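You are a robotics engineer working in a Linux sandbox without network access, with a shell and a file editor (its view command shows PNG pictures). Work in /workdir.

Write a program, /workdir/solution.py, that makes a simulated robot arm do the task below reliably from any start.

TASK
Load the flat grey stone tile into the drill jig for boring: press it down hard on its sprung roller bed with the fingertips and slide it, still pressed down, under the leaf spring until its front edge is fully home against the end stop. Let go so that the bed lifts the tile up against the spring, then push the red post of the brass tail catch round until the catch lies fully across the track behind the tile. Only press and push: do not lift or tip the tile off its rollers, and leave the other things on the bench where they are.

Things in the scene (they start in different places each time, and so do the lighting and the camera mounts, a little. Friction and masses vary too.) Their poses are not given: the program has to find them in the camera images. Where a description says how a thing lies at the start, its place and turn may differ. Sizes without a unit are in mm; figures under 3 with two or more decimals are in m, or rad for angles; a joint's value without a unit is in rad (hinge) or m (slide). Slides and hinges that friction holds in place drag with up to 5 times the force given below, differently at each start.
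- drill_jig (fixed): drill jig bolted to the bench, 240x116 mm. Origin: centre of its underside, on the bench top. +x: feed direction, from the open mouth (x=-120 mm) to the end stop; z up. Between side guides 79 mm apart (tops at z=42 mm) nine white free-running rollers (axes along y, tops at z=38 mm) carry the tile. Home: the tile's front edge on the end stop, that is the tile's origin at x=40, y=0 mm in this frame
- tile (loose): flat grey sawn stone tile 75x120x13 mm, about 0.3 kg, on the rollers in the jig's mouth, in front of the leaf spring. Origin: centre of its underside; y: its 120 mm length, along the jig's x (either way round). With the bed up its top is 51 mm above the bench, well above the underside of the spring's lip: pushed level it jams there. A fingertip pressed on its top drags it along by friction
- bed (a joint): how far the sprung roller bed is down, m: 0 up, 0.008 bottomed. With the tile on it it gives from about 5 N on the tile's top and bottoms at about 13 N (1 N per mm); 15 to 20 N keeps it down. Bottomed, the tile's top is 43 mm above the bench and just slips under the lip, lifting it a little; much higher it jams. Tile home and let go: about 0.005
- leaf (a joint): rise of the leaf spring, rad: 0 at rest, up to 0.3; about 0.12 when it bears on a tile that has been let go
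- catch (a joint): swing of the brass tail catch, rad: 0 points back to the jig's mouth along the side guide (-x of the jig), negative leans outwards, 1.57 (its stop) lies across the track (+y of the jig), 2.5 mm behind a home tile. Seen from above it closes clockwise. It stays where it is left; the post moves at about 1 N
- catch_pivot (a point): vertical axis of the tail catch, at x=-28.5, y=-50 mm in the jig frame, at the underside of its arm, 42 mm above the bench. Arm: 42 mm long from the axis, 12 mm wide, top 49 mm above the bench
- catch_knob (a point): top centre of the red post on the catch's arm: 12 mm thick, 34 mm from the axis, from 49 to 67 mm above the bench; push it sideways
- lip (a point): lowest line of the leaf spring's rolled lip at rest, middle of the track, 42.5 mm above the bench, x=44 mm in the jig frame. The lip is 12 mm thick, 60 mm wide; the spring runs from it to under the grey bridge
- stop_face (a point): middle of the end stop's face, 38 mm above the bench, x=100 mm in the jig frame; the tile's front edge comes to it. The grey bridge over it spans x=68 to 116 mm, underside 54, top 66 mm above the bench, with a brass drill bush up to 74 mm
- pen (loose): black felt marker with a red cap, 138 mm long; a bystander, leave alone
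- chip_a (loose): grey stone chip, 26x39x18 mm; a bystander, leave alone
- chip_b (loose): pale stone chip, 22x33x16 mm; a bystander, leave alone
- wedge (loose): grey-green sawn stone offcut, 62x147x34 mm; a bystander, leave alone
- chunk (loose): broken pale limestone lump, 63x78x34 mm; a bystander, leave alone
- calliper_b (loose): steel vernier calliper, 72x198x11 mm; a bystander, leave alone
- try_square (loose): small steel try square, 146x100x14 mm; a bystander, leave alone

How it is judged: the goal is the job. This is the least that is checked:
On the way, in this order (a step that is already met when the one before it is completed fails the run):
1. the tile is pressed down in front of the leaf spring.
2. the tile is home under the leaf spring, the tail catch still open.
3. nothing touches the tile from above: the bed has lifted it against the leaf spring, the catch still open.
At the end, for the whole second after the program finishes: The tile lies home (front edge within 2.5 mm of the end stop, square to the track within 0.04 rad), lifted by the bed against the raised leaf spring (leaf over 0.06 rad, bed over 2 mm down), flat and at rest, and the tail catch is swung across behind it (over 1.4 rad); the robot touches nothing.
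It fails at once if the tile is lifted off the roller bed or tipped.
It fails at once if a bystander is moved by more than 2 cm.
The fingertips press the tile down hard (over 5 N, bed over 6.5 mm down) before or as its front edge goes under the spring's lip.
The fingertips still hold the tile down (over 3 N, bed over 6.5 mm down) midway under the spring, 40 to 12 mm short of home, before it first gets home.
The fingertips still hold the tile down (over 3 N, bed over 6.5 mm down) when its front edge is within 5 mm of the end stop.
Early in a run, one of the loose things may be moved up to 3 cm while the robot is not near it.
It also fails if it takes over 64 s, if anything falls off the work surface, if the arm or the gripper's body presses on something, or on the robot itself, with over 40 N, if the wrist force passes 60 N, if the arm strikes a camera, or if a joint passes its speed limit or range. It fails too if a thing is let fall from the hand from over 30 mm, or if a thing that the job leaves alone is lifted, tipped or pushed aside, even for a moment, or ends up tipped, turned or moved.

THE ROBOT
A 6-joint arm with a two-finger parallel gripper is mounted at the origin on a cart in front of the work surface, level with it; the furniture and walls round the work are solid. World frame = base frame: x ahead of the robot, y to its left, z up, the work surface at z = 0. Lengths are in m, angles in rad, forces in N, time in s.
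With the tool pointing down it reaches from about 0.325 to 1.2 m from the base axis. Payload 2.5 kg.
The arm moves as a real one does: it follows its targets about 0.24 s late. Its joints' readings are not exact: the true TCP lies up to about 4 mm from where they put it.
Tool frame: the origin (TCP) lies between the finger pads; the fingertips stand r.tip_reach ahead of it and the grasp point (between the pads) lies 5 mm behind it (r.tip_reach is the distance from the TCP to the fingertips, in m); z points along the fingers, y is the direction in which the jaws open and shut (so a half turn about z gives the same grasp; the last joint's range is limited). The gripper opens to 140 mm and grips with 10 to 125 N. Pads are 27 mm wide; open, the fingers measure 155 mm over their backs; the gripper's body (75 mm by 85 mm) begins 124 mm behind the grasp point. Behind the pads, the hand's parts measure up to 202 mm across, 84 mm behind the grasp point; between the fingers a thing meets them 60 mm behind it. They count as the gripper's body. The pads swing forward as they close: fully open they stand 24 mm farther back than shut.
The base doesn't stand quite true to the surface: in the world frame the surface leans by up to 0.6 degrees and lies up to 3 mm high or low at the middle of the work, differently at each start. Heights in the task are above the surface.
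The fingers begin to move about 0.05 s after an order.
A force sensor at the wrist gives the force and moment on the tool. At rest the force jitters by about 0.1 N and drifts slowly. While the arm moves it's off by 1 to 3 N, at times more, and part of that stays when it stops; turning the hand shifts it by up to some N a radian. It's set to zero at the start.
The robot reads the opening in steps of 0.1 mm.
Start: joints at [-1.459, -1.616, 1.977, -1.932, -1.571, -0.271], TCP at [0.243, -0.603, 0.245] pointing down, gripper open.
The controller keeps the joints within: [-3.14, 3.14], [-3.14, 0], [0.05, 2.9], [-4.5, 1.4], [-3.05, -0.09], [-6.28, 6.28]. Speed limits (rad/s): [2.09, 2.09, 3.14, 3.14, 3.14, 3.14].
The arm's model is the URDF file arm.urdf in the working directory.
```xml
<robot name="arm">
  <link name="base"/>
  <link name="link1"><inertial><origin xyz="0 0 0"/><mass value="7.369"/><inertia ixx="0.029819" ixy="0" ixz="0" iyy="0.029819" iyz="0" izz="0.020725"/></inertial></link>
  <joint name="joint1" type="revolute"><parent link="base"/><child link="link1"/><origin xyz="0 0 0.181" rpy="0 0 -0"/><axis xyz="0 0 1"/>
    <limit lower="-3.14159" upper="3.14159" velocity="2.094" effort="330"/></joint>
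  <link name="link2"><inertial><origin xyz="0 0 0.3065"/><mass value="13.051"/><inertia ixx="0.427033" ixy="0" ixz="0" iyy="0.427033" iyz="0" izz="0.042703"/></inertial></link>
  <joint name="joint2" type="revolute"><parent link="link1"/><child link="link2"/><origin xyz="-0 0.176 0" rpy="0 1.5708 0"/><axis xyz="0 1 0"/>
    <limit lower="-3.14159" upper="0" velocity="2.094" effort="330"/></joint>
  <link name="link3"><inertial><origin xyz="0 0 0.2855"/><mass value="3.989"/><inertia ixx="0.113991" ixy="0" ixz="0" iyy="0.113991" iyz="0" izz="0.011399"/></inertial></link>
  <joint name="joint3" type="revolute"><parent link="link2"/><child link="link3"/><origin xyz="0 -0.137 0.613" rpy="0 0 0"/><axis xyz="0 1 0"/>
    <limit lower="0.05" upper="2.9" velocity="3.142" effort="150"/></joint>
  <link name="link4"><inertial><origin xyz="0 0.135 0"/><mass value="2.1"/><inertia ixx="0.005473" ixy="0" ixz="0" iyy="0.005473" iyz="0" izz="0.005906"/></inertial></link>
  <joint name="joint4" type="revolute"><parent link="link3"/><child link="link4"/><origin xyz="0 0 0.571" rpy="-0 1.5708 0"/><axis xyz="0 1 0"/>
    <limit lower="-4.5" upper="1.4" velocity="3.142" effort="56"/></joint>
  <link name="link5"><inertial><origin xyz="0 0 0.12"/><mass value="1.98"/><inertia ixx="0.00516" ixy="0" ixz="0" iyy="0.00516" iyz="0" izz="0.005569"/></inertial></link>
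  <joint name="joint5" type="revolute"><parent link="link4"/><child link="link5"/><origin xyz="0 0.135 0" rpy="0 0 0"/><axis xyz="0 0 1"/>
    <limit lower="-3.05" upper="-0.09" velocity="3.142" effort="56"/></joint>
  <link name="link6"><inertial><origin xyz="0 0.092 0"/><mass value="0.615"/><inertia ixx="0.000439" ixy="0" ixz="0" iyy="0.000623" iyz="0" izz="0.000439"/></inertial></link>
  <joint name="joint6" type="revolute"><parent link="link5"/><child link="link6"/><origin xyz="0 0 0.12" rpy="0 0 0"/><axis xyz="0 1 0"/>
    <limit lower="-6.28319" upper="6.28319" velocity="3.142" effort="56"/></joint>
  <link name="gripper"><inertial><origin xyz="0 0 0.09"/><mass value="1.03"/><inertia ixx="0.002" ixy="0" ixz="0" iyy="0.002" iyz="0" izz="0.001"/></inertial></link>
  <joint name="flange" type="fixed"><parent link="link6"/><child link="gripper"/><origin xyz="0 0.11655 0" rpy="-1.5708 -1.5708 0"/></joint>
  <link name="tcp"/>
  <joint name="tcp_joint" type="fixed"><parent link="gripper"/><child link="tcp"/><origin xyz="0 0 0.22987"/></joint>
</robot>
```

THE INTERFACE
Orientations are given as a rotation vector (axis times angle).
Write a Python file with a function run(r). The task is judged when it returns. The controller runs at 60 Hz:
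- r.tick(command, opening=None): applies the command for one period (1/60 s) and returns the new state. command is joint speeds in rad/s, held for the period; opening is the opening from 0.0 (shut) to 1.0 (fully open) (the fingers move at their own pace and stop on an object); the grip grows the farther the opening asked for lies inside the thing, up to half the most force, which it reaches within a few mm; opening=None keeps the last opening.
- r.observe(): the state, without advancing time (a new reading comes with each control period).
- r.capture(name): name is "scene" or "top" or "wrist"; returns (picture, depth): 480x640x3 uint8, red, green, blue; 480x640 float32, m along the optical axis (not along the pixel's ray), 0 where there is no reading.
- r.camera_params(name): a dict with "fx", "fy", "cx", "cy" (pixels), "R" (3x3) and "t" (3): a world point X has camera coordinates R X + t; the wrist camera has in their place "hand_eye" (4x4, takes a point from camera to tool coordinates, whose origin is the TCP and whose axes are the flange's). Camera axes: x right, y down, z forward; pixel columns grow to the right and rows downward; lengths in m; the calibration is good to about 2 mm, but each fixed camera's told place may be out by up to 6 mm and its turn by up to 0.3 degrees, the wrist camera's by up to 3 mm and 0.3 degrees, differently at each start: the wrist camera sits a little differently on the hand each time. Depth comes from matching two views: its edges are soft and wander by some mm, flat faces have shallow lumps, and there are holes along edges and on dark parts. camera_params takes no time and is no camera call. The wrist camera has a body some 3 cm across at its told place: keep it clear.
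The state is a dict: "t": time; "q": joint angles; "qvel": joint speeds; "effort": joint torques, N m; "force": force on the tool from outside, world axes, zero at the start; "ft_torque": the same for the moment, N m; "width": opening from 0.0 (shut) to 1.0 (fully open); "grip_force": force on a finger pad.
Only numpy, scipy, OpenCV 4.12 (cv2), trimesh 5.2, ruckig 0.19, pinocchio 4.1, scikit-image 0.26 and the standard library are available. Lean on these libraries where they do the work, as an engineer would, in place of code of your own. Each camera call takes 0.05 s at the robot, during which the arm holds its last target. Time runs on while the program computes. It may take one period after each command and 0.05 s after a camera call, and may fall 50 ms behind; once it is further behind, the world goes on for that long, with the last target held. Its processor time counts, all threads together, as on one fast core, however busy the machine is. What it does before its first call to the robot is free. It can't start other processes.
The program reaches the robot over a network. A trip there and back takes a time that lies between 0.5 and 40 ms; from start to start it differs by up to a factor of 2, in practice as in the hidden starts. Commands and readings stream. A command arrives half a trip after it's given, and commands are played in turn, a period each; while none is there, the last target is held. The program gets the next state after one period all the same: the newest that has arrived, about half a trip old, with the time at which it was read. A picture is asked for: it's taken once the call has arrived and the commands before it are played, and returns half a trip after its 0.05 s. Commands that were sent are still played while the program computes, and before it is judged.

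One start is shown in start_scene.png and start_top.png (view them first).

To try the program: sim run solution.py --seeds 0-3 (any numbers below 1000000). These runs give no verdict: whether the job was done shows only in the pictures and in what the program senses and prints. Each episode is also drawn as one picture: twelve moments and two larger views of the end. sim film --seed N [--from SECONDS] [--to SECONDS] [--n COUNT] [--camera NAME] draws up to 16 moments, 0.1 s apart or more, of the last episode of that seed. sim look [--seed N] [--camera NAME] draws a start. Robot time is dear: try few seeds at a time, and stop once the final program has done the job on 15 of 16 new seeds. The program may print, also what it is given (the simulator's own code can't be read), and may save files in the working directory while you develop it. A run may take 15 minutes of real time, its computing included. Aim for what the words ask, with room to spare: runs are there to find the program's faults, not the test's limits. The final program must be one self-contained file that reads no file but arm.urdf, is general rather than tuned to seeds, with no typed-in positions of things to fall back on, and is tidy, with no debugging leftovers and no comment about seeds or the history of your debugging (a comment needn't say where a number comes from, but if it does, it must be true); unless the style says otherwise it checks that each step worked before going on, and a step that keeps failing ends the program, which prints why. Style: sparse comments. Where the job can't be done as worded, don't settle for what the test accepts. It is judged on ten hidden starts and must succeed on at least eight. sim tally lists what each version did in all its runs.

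View /workdir/start_scene.png

View /workdir/start_top.png

```bash
cd /workdir; ls -la; sim --help; cat arm.urdf | head -60; nproc; which python python3
```

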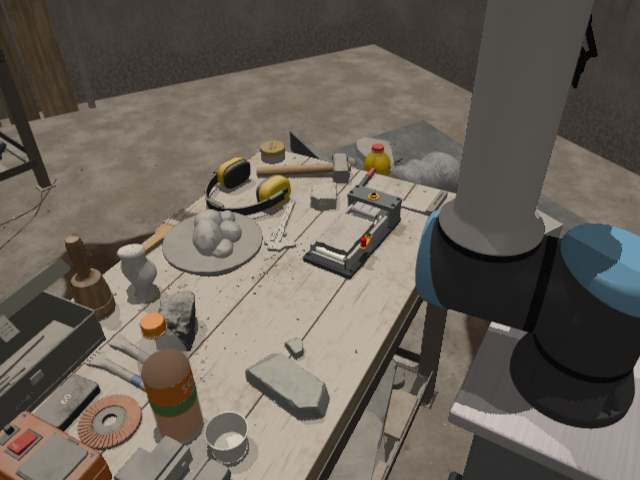

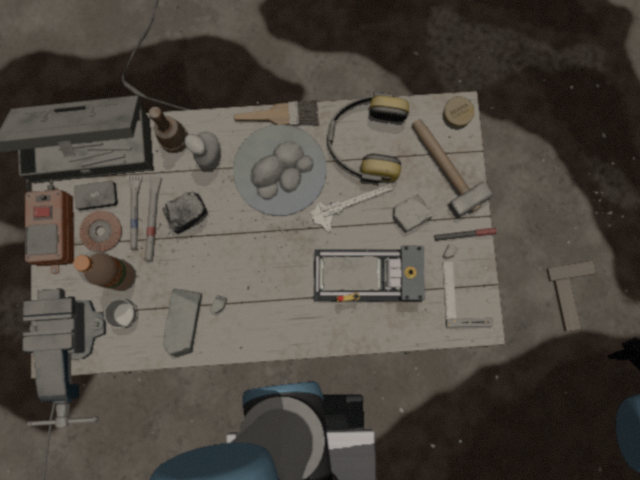

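```text
total 844
drwxr-xr-x  3 agent agent   4096 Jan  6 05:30 .
drwxr-xr-x 23 root  root    4096 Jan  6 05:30 ..
-rw-r--r--  1 agent agent   2862 Jan  1  1970 arm.urdf
drwxr-xr-x  2 agent agent   4096 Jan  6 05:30 pics
-rw-r--r--  1 agent agent 419540 Jan  1  1970 start_scene.png
-rw-r--r--  1 agent agent 423231 Jan  1  1970 start_top.png
usage: sim [-h] {run,look,film,tally} ...

positional arguments:
  {run,look,film,tally}

options:
  -h, --help            show this help message and exit
<robot name="arm">
  <link name="base"/>
  <link name="link1"><inertial><origin xyz="0 0 0"/><mass value="7.369"/><inertia ixx="0.029819" ixy="0" ixz="0" iyy="0.029819" iyz="0" izz="0.020725"/></inertial></link>
  <joint name="joint1" type="revolute"><parent link="base"/><child link="link1"/><origin xyz="0 0 0.181" rpy="0 0 -0"/><axis xyz="0 0 1"/>
    <limit lower="-3.14159" upper="3.14159" velocity="2.094" effort="330"/></joint>
  <link name="link2"><inertial><origin xyz="0 0 0.3065"/><mass value="13.051"/><inertia ixx="0.427033" ixy="0" ixz="0" iyy="0.427033" iyz="0" izz="0.042703"/></inertial></link>
  <joint name="joint2" type="revolute"><parent link="link1"/><child link="link2"/><origin xyz="-0 0.176 0" rpy="0 1.5708 0"/><axis xyz="0 1 0"/>
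    <limit lower="-3.14159" upper="0" velocity="2.094" effort="330"/></joint>
  <link name="link3"><inertial><origin xyz="0 0 0.2855"/><mass value="3.989"/><inertia ixx="0.113991" ixy="0" ixz="0" iyy="0.113991" iyz="0" izz="0.011399"/></inertial></link>
  <joint name="joint3" type="revolute"><parent link="link2"/><child link="link3"/><origin xyz="0 -0.137 0.613" rpy="0 0 0"/><axis xyz="0 1 0"/>
    <limit lower="0.05" upper="2.9" velocity="3.142" effort="150"/></joint>
  <link name="link4"><inertial><origin xyz="0 0.135 0"/><mass value="2.1"/><inertia ixx="0.005473" ixy="0" ixz="0" iyy="0.005473" iyz="0" izz="0.005906"/></inertial></link>
  <joint name="joint4" type="revolute"><parent link="link3"/><child link="link4"/><origin xyz="0 0 0.571" rpy="-0 1.5708 0"/><axis xyz="0 1 0"/>
    <limit lower="-4.5" upper="1.4" velocity="3.142" effort="56"/></joint>
  <link name="link5"><inertial><origin xyz="0 0 0.12"/><mass value="1.98"/><inertia ixx="0.00516" ixy="0" ixz="0" iyy="0.00516" iyz="0" izz="0.005569"/></inertial></link>
  <joint name="joint5" type="revolute"><parent link="link4"/><child link="link5"/><origin xyz="0 0.135 0" rpy="0 0 0"/><axis xyz="0 0 1"/>
    <limit lower="-3.05" upper="-0.09" velocity="3.142" effort="56"/></joint>
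  <link name="link6"><inertial><origin xyz="0 0.092 0"/><mass value="0.615"/><inertia ixx="0.000439" ixy="0" ixz="0" iyy="0.000623" iyz="0" izz="0.000439"/></inertial></link>
  <joint name="joint6" type="revolute"><parent link="link5"/><child link="link6"/><origin xyz="0 0 0.12" rpy="0 0 0"/><axis xyz="0 1 0"/>
    <limit lower="-6.28319" upper="6.28319" velocity="3.142" effort="56"/></joint>
  <link name="gripper"><inertial><origin xyz="0 0 0.09"/><mass value="1.03"/><inertia ixx="0.002" ixy="0" ixz="0" iyy="0.002" iyz="0" izz="0.001"/></inertial></link>
  <joint name="flange" type="fixed"><parent link="link6"/><child link="gripper"/><origin xyz="0 0.11655 0" rpy="-1.5708 -1.5708 0"/></joint>
  <link name="tcp"/>
  <joint name="tcp_joint" type="fixed"><parent link="gripper"/><child link="tcp"/><origin xyz="0 0 0.22987"/></joint>
</robot>4
/bin/python
/bin/python3
```

```bash
cd /workdir; for c in run look film tally; do sim $c --help; done; ls pics; for s in 1 2 3 4 5 6; do sim look --seed $s --camera top; done; sim look --seed 1 --camera wrist; python -c "import matplotlib; print(matplotlib.__version__)"
```

```text
usage: sim run [-h] [--seeds SEEDS] [--film] program

positional arguments:
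  program

options:
  -h, --help     show this help message and exit
  --seeds SEEDS
  --film
usage: sim look [-h] [--seed SEED] [--camera CAMERA]

options:
  -h, --help       show this help message and exit
  --seed SEED
  --camera CAMERA
usage: sim film [-h] [--seed SEED] [--from START] [--to STOP] [--n N]
                [--camera CAMERA]

options:
  -h, --help       show this help message and exit
  --seed SEED
  --from START
  --to STOP
  --n N
  --camera CAMERA
usage: sim tally [-h] [program]

positional arguments:
  program

options:
  -h, --help  show this help message and exit
picture: /workdir/pics/look_1.png
picture: /workdir/pics/look_2.png
picture: /workdir/pics/look_3.png
picture: /workdir/pics/look_4.png
picture: /workdir/pics/look_5.png
picture: /workdir/pics/look_6.png
picture: /workdir/pics/look_7.png
Traceback (most recent call last):
  File "<string>", line 1, in <module>
    import matplotlib; print(matplotlib.__version__)
    ^^^^^^^^^^^^^^^^^
ModuleNotFoundError: No module named 'matplotlib'
```

```bash
cd /workdir; python -c "
import cv2,numpy as np
I=[cv2.imread(f'pics/look_{i}.png') for i in range(1,8)]
print([i.shape for i in I])
cv2.imwrite('pics/m.png',np.vstack([np.hstack(I[0:3]),np.hstack(I[3:6])]))"
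```

View /workdir/pics/m.png

View /workdir/pics/look_7.png

```text
[(480, 640, 3), (480, 640, 3), (480, 640, 3), (480, 640, 3), (480, 640, 3), (480, 640, 3), (480, 640, 3)]
```

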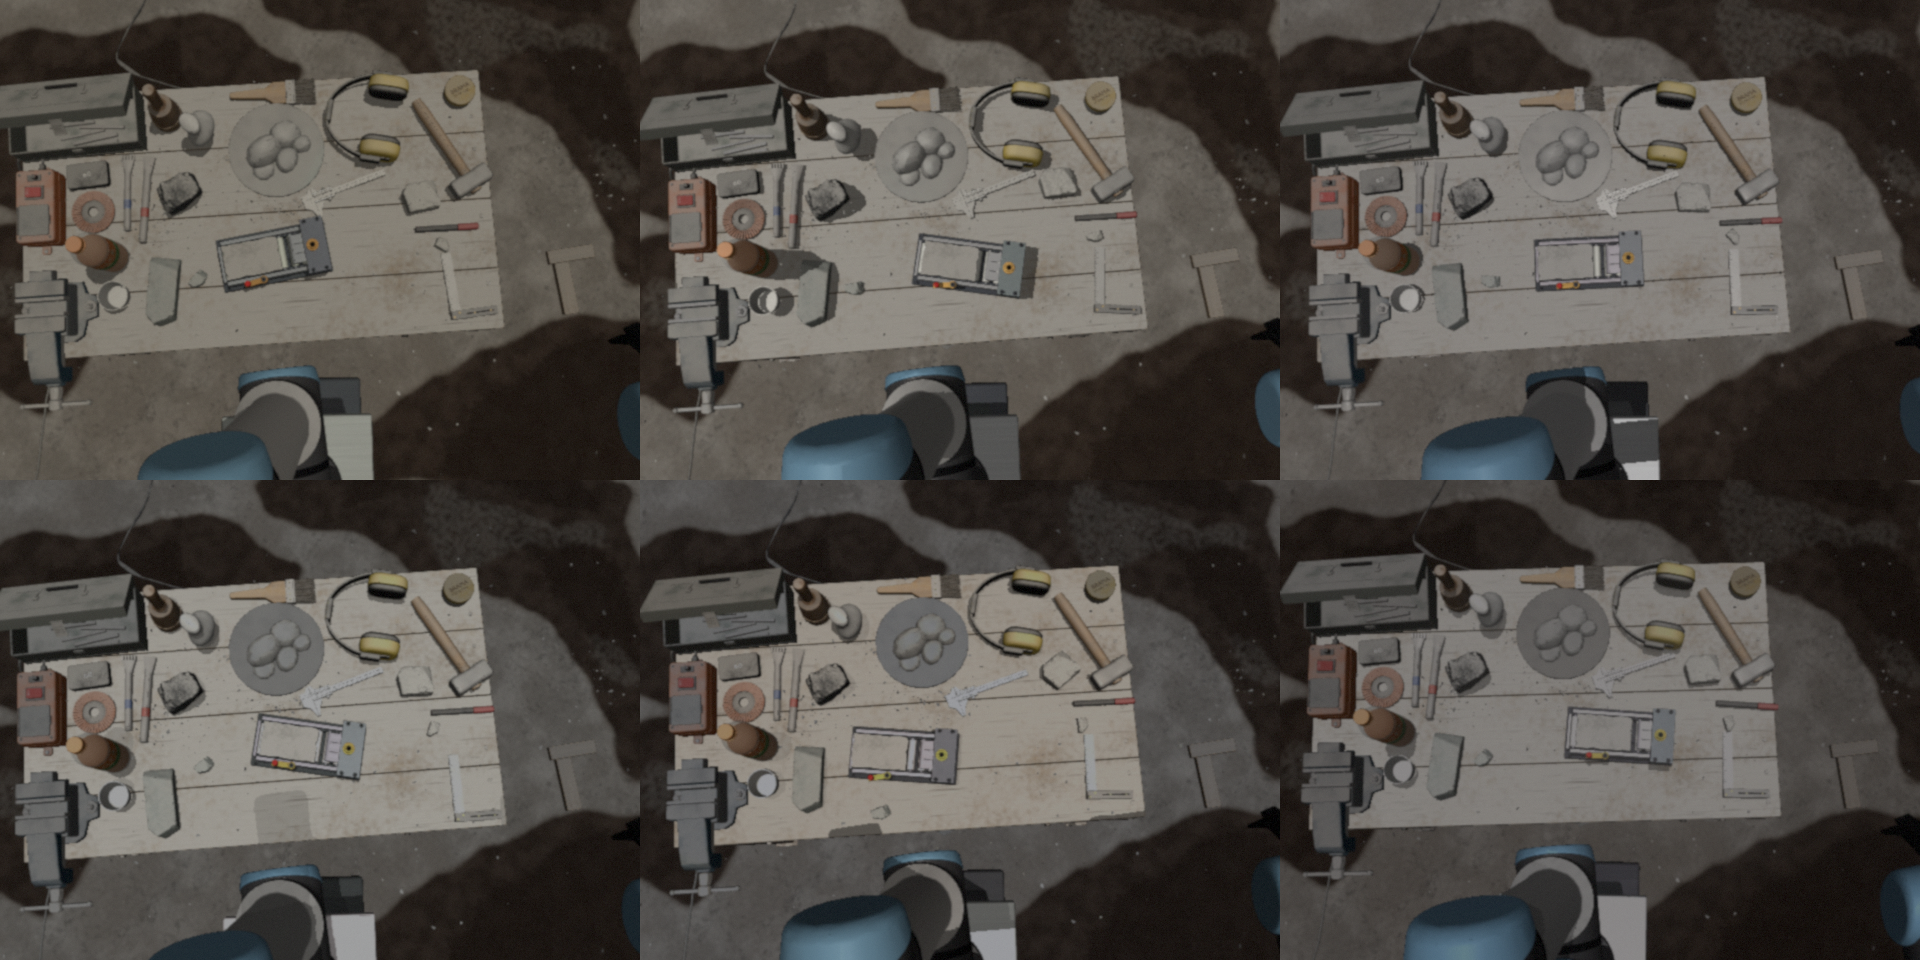

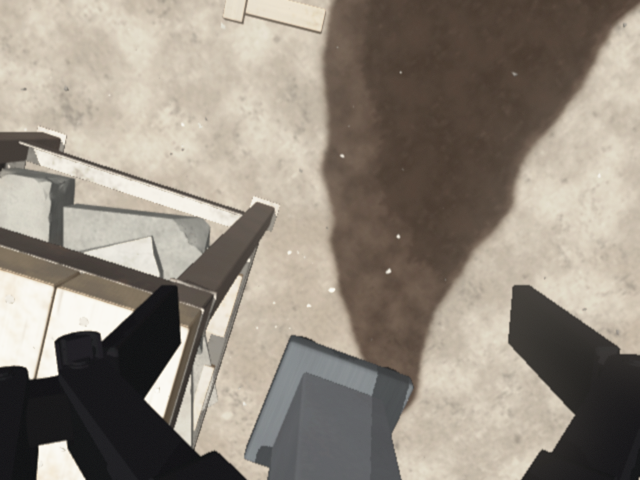

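```bash
cd /workdir; mkdir -p data; cat > probe0.py <<'E'
import numpy as np, pickle, time
def run(r):
    d={'s':r.observe(),'tip':r.tip_reach}
    print([a for a in dir(r) if not a.startswith('_')])
    for n in ('top','scene','wrist'):
        d[n]=r.capture(n); d[n+'_p']=r.camera_params(n); print(n,d[n+'_p'])
    print(d['s'],d['tip'])
    for i in range(90): s=r.tick(np.zeros(6),0.0)
    print(s,r.tip_reach)
    d['wrist2']=r.capture('wrist')
    pickle.dump(d,open('data/p0_%d.pkl'%(time.time()*10),'wb'))
E
sim run probe0.py --seeds 1; ls data
```

```text
seed 1: ran (3.13 s)
  peaks (forces smoothed over 0.04 s; joint_speed as a share of its limit): {'wrist_N': 0.38, 'joint_speed': 0.0}
  printed:
    ['IKError', 'camera_params', 'capture', 'observe', 'tick', 'tip_reach']
    top {'fx': 625.3944359741255, 'fy': 625.3944359741255, 'cx': 325.87680760405243, 'cy': 245.7339842162571, 'R': array([[-0.01913067, -0.99980468,  0.00496093],
           [-0.99286429,  0.01841326, -0.11781954],
           [ 0.11770518, -0.00717949, -0.99302263]]), 't': array([-0.05277485,  0.50689484,  1.3157342 ])}
    scene {'fx': 545.1579984099827, 'fy': 545.1579984099827, 'cx': 323.66257867700506, 'cy': 234.04222057769923, 'R': array([[-0.83611587, -0.54854512,  0.00291533],
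           [-0.32760351,  0.49507041, -0.80472432],
           [ 0.4399843 , -0.67379785, -0.59364154]]), 't': array([0.43189043, 0.24902305, 0.87461278])}
    wrist {'fx': 496.1586151788817, 'fy': 496.1586151788817, 'cx': 318.50326451359035, 'cy': 247.25349289079986, 'hand_eye': array([[-8.33752352e-04, -9.76320341e-01, -2.16328215e-01,
             7.22740748e-02],
           [ 9.99999632e-01, -7.70211368e-04, -3.78032148e-04,
            -1.32810383e-02],
           [ 2.02462025e-04, -2.16328450e-01,  9.76320624e-01,
            -2.10586884e-01],
           [ 0.00000000e+00,  0.00000000e+00,  0.00000000e+00,
             1.00000000e+00]])}
    {'t': 0.0, 'q': array([-1.45899863, -1.61629609,  1.97740148, -1.93190565, -1.57079773,
           -0.27099595]), 'qvel': array([-5.52078734e-05,  5.04889655e-04, -2.83366191e-03,  1.09986250e-03,
            8.71330546e-04,  1.61985046e-03]), 'effort': array([ 3.38037810e-01, -4.02941652e+01, -4.46362585e+01, -4.26154958e+00,
            2.65328972e-02,  8.86143822e-03]), 'force': array([0., 0., 0.]), 'ft_torque': array([0.00538258, 0.00358818, 0.00202822]), 'grip_force': 0.0, 'width': 1.0003499999999999} 0.014
    {'t': 1.725, 'q': array([-1.45898961, -1.61631231,  1.97740115, -1.93190349, -1.57079829,
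           -0.27100606]), 'qvel': array([ 0.00016396, -0.00132407, -0.00141903,  0.00284781, -0.00115538,
           -0.00172102]), 'effort': array([ 3.39500882e-01, -4.03040953e+01, -4.46565749e+01, -4.23979746e+00,
            1.91486095e-02,  9.42096702e-03]), 'force': array([-0.0222548 , -0.07671889, -0.07935592]), 'ft_torque': array([0.00273524, 0.00080274, 0.00106647]), 'grip_force': 0.0, 'width': 0.0} 0.014
seed 1 drawn, picture: /workdir/pics/film_1_1.png
1 run
p0_17992134975.pkl
```

```bash
cd /workdir; cat > v0.py <<'E'
import pickle,glob,numpy as np,cv2
d=pickle.load(open(glob.glob('data/p0*')[0],'rb'))
out=[]
for n in('top','scene'):
    im,D=d[n];p=d[n+'_p']
    v,u=np.mgrid[:480,:640]
    X=(np.dstack([(u-p['cx'])/p['fx']*D,(v-p['cy'])/p['fy']*D,D])-p['t'])@p['R']
    h=cv2.applyColorMap(np.clip((X[...,2]+.01)/.1*255,0,255).astype('u1'),cv2.COLORMAP_TURBO);h[D==0]=0
    out.append(np.hstack([im[...,::-1],h]))
    print(n,-p['R'].T@p['t'])
    if n=='top':
        c=np.hstack([im[190:310,190:350,::-1],h[190:310,190:350]]);out.append(cv2.resize(c,None,fx=4,fy=4,interpolation=cv2.INTER_NEAREST))
        print(X[244,312],X[283,247],X[340,100],X[80,470])
im,D=d['wrist2'];h=cv2.applyColorMap(np.clip((D-.1)/.2*255,0,255).astype('u1'),cv2.COLORMAP_TURBO);h[D==0]=0
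out.append(np.hstack([im[...,::-1],h]))
cv2.imwrite('pics/m.png',np.vstack(out))
E
python v0.py
```

View /workdir/pics/m.png

```text
top [ 0.34739944 -0.05265182  1.36653777]
[ 0.50466119 -0.03319745  0.07494966] [0.42732731 0.1047204  0.05440443] [0.31367904 0.4276983  0.00295701] [ 0.87647183 -0.39345326  0.01627279]
scene [0.05787537 0.70293965 0.71834228]
```

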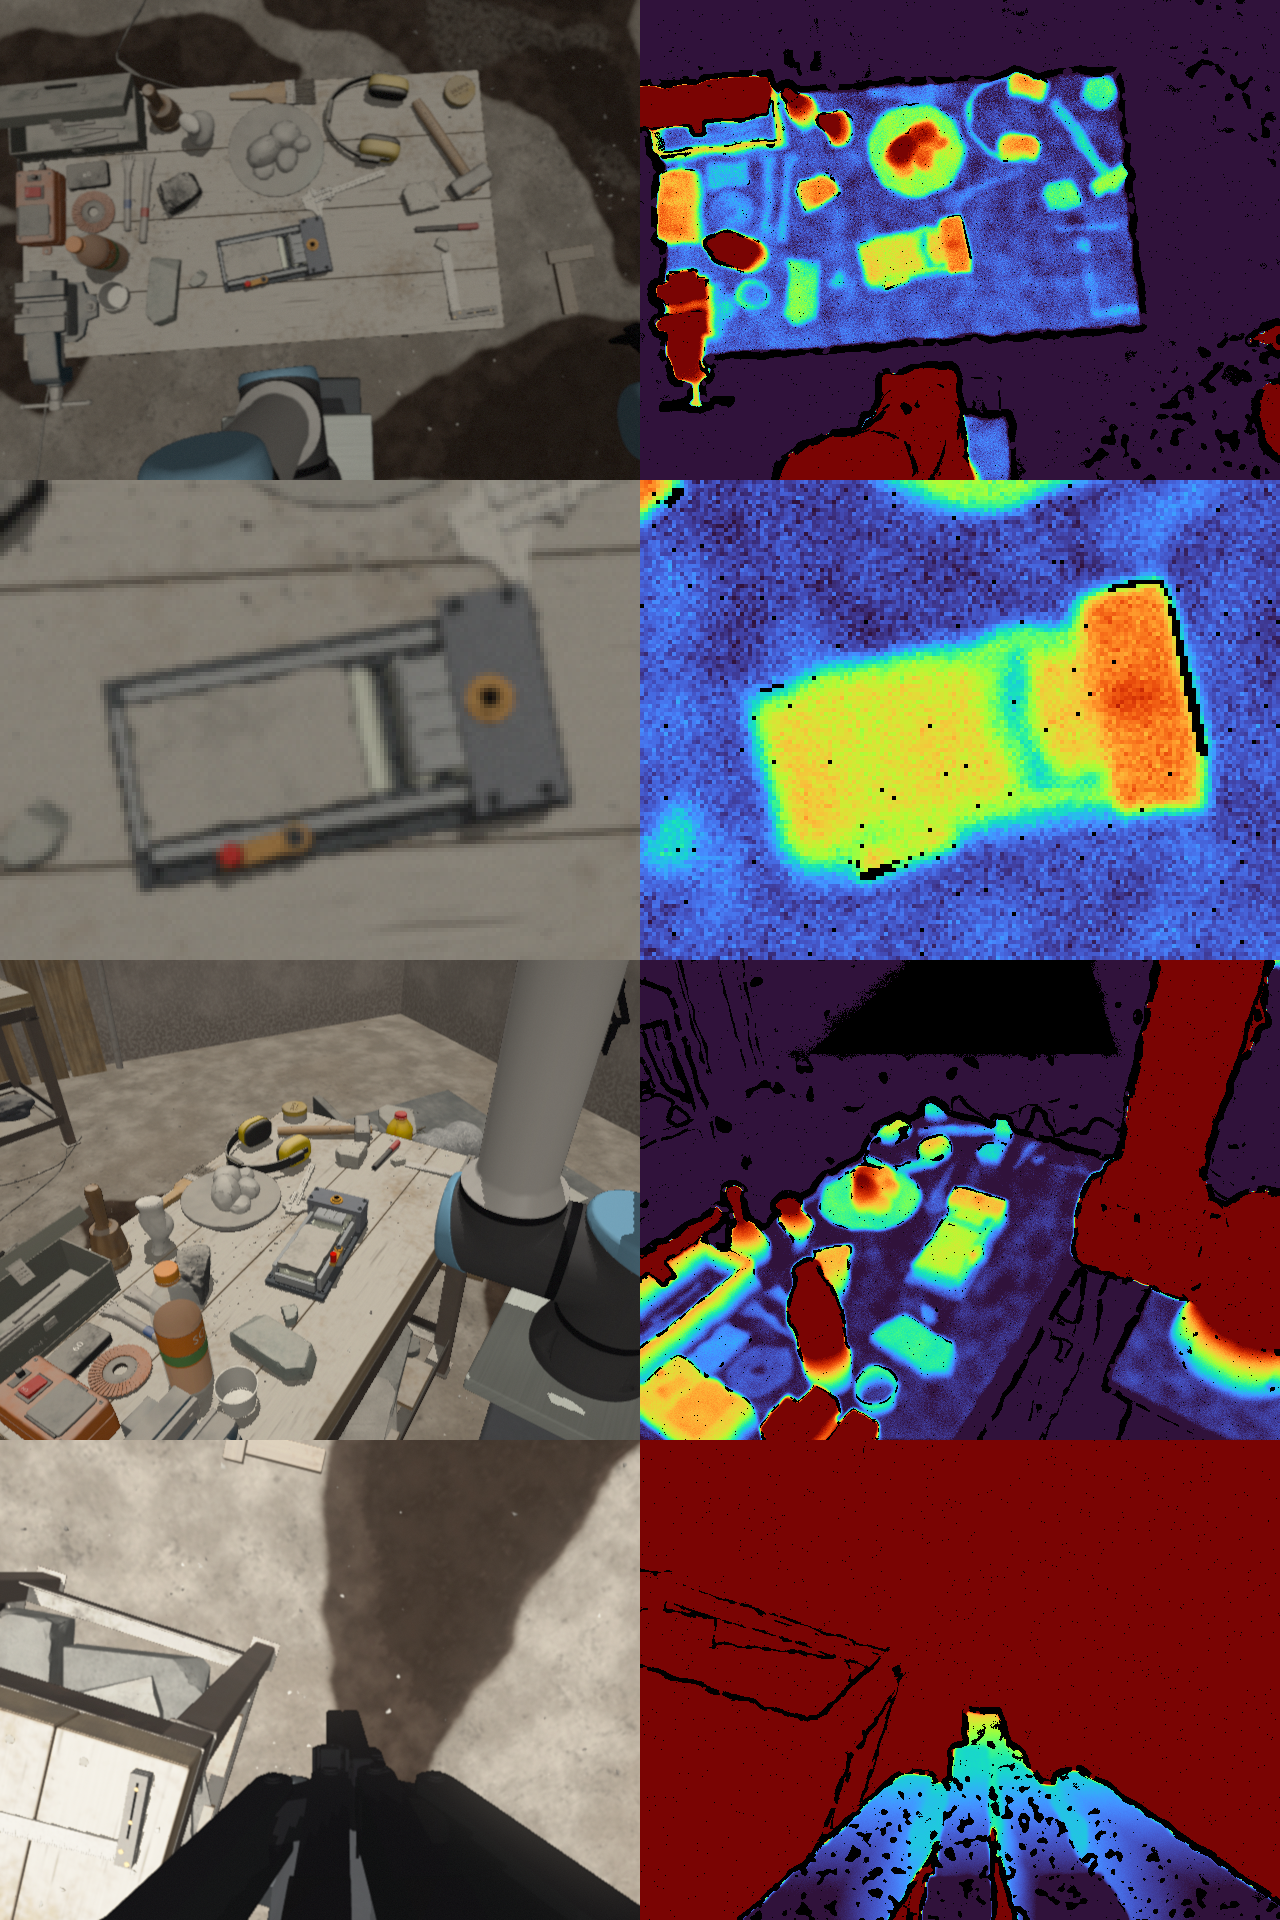

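```bash
cd /workdir; cat > base.py <<'E'
import cv2
import numpy as np
import pinocchio as pin
from scipy.spatial.transform import Rotation

cv2.setNumThreads(1)
DT = 1 / 60

class Failed(Exception):
    pass

def rot_z(a):
    return Rotation.from_rotvec([0, 0, a]).as_matrix()

def down(yaw):
    return rot_z(yaw) @ np.diag([1.0, -1.0, -1.0])

class Arm:
    def __init__(self, r):
        self.model = pin.buildModelFromUrdf("arm.urdf")
        self.data = self.model.createData()
        self.frame = self.model.getFrameId("tcp")
        self.r = r
        self.state = r.observe()
        self.q = np.array(self.state["q"])
        self.to_tip = pin.SE3(np.eye(3), np.array([0, 0, r.tip_reach]))
        T = self.fk(self.q)
        self.pos = (T * self.to_tip).translation.copy()
        self.yaw = np.arctan2(T.rotation[1, 0], T.rotation[0, 0])
        self.opening = 0.0
        self.log=[]

    def fk(self, q):
        pin.framesForwardKinematics(self.model, self.data, np.asarray(q))
        return self.data.oMf[self.frame].copy()

    def tip(self):
        return (self.fk(self.state["q"]) * self.to_tip).translation.copy()

    def step(self, pos, yaw):
        goal = pin.SE3(down(yaw), np.array(pos)) * self.to_tip.inverse()
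        q = self.q.copy()
        for _ in range(2):
            err = pin.log6(self.fk(q).actInv(goal)).vector
            q += np.linalg.solve(pin.computeFrameJacobian(self.model, self.data, q, self.frame), err)
        speed = (q - self.q) / DT
        speed /= max(1.0, np.max(np.abs(speed) / (0.7 * self.model.velocityLimit)))
        self.state = self.r.tick(speed, self.opening)
        self.q = self.q + speed * DT
        self.pos, self.yaw = np.array(pos), yaw
        self.log.append(np.r_[self.state['t'],self.pos,self.tip(),self.state['force'],self.state['ft_torque'],self.state['width']])

    def hold(self, seconds):
        for _ in range(round(seconds / DT)):
            self.step(self.pos, self.yaw)

    def move(self, pos, yaw, speed=0.25):
        p0, y0 = self.pos, self.yaw
        duration = max(np.linalg.norm(pos - p0) / speed, abs(yaw - y0) / 0.8, 0.6)
        for s in np.linspace(0, 1, round(duration / DT) + 1)[1:]:
            s = s ** 3 * (10 - 15 * s + 6 * s * s)
            self.step(p0 + s * (pos - p0), y0 + s * (yaw - y0))

def cloud(depth, p):
    v, u = np.mgrid[:depth.shape[0], :depth.shape[1]]
    X = np.dstack([(u - p["cx"]) / p["fx"] * depth, (v - p["cy"]) / p["fy"] * depth, depth])
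    return ((X - p["t"]) @ p["R"])[depth > 0]

def jig_height(x, y):
    h = np.zeros_like(x)
    h[(abs(x) < 0.120) & (abs(y) < 0.055)] = 0.040
    h[(x > -0.110) & (x < 0.068) & (abs(y) < 0.038)] = 0.049
    h[(x > 0.068) & (x < 0.118) & (abs(y) < 0.058)] = 0.066
    return h

def find_jig(depth, p):
    cell, lo, shape = 0.005, np.array([0.15, -0.7]), (190, 280)
    X = cloud(depth, p)
    ij = np.floor((X[:, :2] - lo) / cell).astype(int)
    keep = (ij >= 0).all(1) & (ij < shape).all(1)
    flat = np.ravel_multi_index(ij[keep].T, shape)
    count = np.bincount(flat, minlength=np.prod(shape))
    total = np.bincount(flat, np.clip(X[keep, 2], 0, 0.12), np.prod(shape))
    height = (total / np.maximum(count, 1)).reshape(shape).astype(np.float32)
    half = 30
    gx, gy = np.mgrid[-half:half + 1, -half:half + 1] * cell
    best = (np.inf,)
    for yaw in np.radians(np.arange(-180, 180, 4)):
        x = np.cos(yaw) * gx + np.sin(yaw) * gy
        y = np.cos(yaw) * gy - np.sin(yaw) * gx
        mask = ((abs(x) < 0.135) & (abs(y) < 0.075)).astype(np.float32)
        cost = cv2.matchTemplate(height, jig_height(x, y).astype(np.float32), cv2.TM_SQDIFF, mask=mask) / mask.sum()
        at = np.unravel_index(np.argmin(cost), cost.shape)
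        if cost[at] < best[0]:
            best = (cost[at], lo + (np.array(at) + half + 0.5) * cell, yaw)
    return np.sqrt(best[0]), best[1], best[2]
E
cat > t.py <<'E'
from base import *
import pickle,glob,time
d=pickle.load(open(glob.glob('data/p0*')[0],'rb'))
t=time.time();print(find_jig(d['top'][1],d['top_p']),time.time()-t)
class R:
    tip_reach=.014
    def observe(s): return d['s']
a=Arm(R());print(a.pos,a.yaw)
E
python t.py
```

```text
(np.float32(0.011346873), array([0.4875, 0.0525]), np.float64(-1.3264502315156905)) 0.333024263381958
[ 0.24278476 -0.60297119  0.23120413] -1.1879990070651
```

```bash
cd /workdir; cat base.py > probe1.py; cat >> probe1.py <<'E'
import pickle,time
def run(r):
    a=Arm(r); d={}
    p=r.camera_params('top'); im,D=r.capture('top')
    c,xy,yaw=find_jig(D,p); print(c,xy,yaw)
    W=lambda x,y,z: np.r_[xy,0]+rot_z(yaw)@[x,y,z]
    def shot(n):
        a.hold(.6); im,D=r.capture('wrist'); d[n]=(im,D,a.fk(r.observe()['q']).homogeneous.copy()); print(n,a.tip()-a.pos,a.state['t'],a.state['force'])
    d['p']=r.camera_params('wrist'); d['jig']=(xy,yaw); d['top']=(im,D,p)
    a.opening=1.
    a.move(W(0,0,.2),yaw)
    a.move(W(-.01,0,.13),yaw); shot('a')
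    a.opening=0.
    a.move(W(-.08,0,.13),yaw); a.hold(.5); shot('b')
    a.move(W(0,-.07,.11),yaw+np.pi/2); shot('c')
    a.move(W(-.04,0,.08),yaw); shot('d')
    d['log']=np.array(a.log)
    pickle.dump(d,open('data/p1_%d.pkl'%(time.time()*10),'wb'))
E
sim run probe1.py --seeds 1-2
cat > v1.py <<'E'
import pickle,glob,numpy as np,cv2
d=pickle.load(open(sorted(glob.glob('data/p1*'))[0],'rb'))
out=[];p=d['p']
for n in 'abcd':
    im,D,T=d[n];T=T@p['hand_eye']
    v,u=np.mgrid[:480,:640]
    X=(np.dstack([(u-p['cx'])/p['fx']*D,(v-p['cy'])/p['fy']*D,D]))@T[:3,:3].T+T[:3,3]
    h=cv2.applyColorMap(np.clip((X[...,2]+.01)/.1*255,0,255).astype('u1'),cv2.COLORMAP_TURBO);h[D==0]=0
    out.append(np.hstack([im[...,::-1],h]))
cv2.imwrite('pics/m.png',np.vstack(out))
E
python v1.py
```

View /workdir/pics/m.png

```text
seed 1: ran (12.85 s, 0.3 s of it while the program computed)
  peaks (forces smoothed over 0.04 s; joint_speed as a share of its limit): {'wrist_N': 1.06, 'joint_speed': 0.53}
  printed:
    0.011346873 [0.4875 0.0525] -1.3264502315156905
    a [ 7.30271701e-06 -5.40872192e-05  3.31703185e-04] 4.3667 [-0.05725853 -0.06828999  0.20171202]
    b [-1.42853589e-06 -1.60577912e-05 -2.52039013e-06] 6.15 [-0.15425845 -0.07035142  0.08376118]
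    c [1.20505769e-05 3.81357217e-05 5.70122002e-06] 8.8 [-0.05580213  0.71626679 -0.22862368]
    d [-3.39265548e-05 -2.54052731e-05  6.18693284e-06] 11.45 [ 0.09350636 -0.12645576 -0.04187011]
seed 2: ran (12.37 s, 0.27 s of it while the program computed)
  peaks (forces smoothed over 0.04 s; joint_speed as a share of its limit): {'wrist_N': 1.06, 'joint_speed': 0.52}
  printed:
    0.011228176 [ 0.4825 -0.0625] -1.7453292519943295
    a [-8.09790854e-06 -4.66523632e-05  3.19946259e-04] 3.9 [-0.10676219 -0.22117015  0.32063238]
    b [ 8.49595956e-06 -1.55300227e-05  1.08738329e-05] 5.6833 [-0.09898448 -0.54434348  0.08918122]
    c [4.17049557e-05 1.19396126e-05 2.31125938e-05] 8.3333 [-0.07530697 -0.01313616 -0.09904574]
    d [-2.45465298e-05 -1.34316269e-05  1.69813996e-05] 10.9833 [-0.0286668  -0.14800668 -0.01310799]
seed 1 drawn, picture: /workdir/pics/film_3_1.png
seed 2 drawn, picture: /workdir/pics/film_3_2.png
2 run
```

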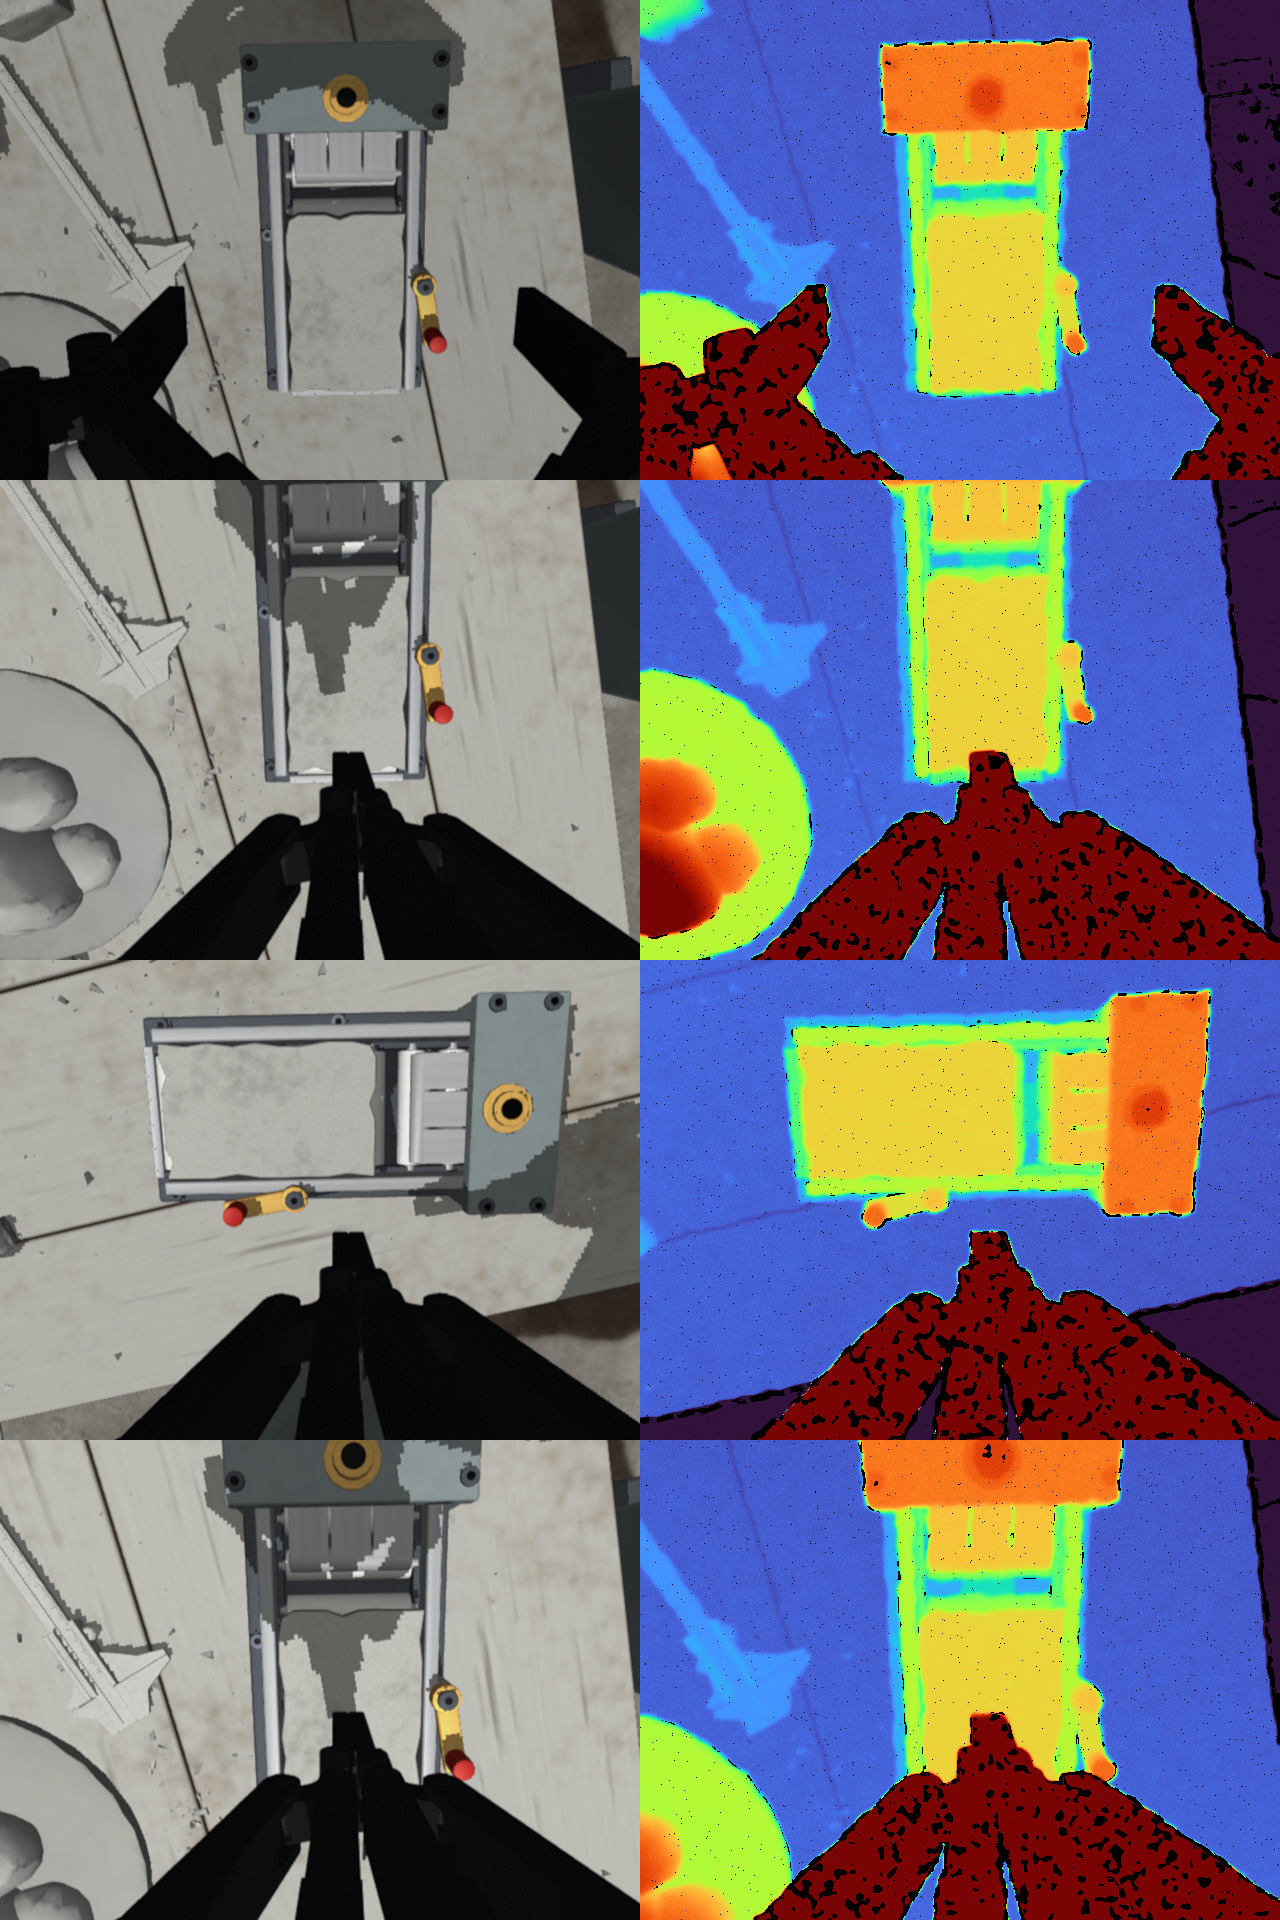

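```bash
cd /workdir; cat > v2.py <<'E'
import pickle,glob,numpy as np,cv2
from base import *
out=[]
for f in sorted(glob.glob('data/p1*')):
  d=pickle.load(open(f,'rb'));p=d['p'];xy,yaw=d['jig']
  for n in 'ac':
    im,D,T=d[n];T=T@p['hand_eye']
    v,u=np.mgrid[:480,:640]
    X=(np.dstack([(u-p['cx'])/p['fx']*D,(v-p['cy'])/p['fy']*D,D]))@T[:3,:3].T+T[:3,3]
    J=(X-np.r_[xy,0])@rot_z(yaw)*1000
    H=np.zeros((480,900));C=np.zeros((480,900,3),'u1')
    ok=(D>0)&(abs(J[...,0])<148)&(abs(J[...,1])<78)&(J[...,2]<90)
    P=J[ok];c=im[ok];o=np.argsort(P[:,2])
    for dx in(0,1,-1):
      for dy in(0,1,-1):
        i=(240-P[o,1]*3).astype(int)+dy;j=(450+P[o,0]*3).astype(int)+dx
        m=H[i,j]==0;H[i[m],j[m]]=P[o,2][m];C[i[m],j[m]]=c[o][m]
    h=cv2.applyColorMap(np.clip(H/80*255,0,255).astype('u1'),cv2.COLORMAP_TURBO)
    for x in range(0,900,30): h[:6+6*(x%150==0),x]=255
    for y in range(0,480,30): h[y,:6]=255
    out.append(np.hstack([C[...,::-1],h]))
    print(n,'bench',np.median(P[P[:,2]<8,2]),'bridge',np.median(P[P[:,2]>60,2]),'tile',np.median(P[(abs(P[:,0]+40)<30)&(abs(P[:,1])<20),2]))
    hsv=cv2.cvtColor(im,cv2.COLOR_RGB2HSV)
    red=ok&((hsv[...,0]<7)|(hsv[...,0]>172))&(hsv[...,1]>130)&(hsv[...,2]>40);print(np.median(J[red],0),np.percentile(J[red][:,2],[10,50,90]),red.sum())
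    br=ok&(hsv[...,0]>12)&(hsv[...,0]<30)&(hsv[...,1]>110)&(J[...,0]>50);print(np.mean(J[br],0))
cv2.imwrite('pics/m.png',np.vstack(out))
E
python v2.py
```

View /workdir/pics/m.png

```text
a bench 0.7494478706057406 bridge 66.28229136108193 tile 52.0129348496352
[-61.46767207 -59.32009536  65.38458449] [51.76308447 65.38458449 68.26804235] 378
[83.31247301 -1.39070057 71.31756023]
c bench 1.4535798301987257 bridge 66.69464328738628 tile 52.19978888508653
[-60.00111747 -60.78263376  66.60765475] [58.8010622  66.60765475 68.33212701] 410
[84.26383924 -3.15803825 71.70419974]
a bench 1.0526450060285297 bridge 67.0504637470678 tile 52.09479176280874
[-57.14935683 -40.58811336  64.62133076] [53.51706906 64.62133076 68.47692718] 405
[92.02822851  4.18579198 71.99047286]
c bench 1.1691651256674485 bridge 67.25456535612065 tile 52.25585269424099
[-59.38667068 -44.58107433  67.35255098] [58.6431709  67.35255098 69.17259394] 421
[89.8135737   0.35426133 72.03189832]
```

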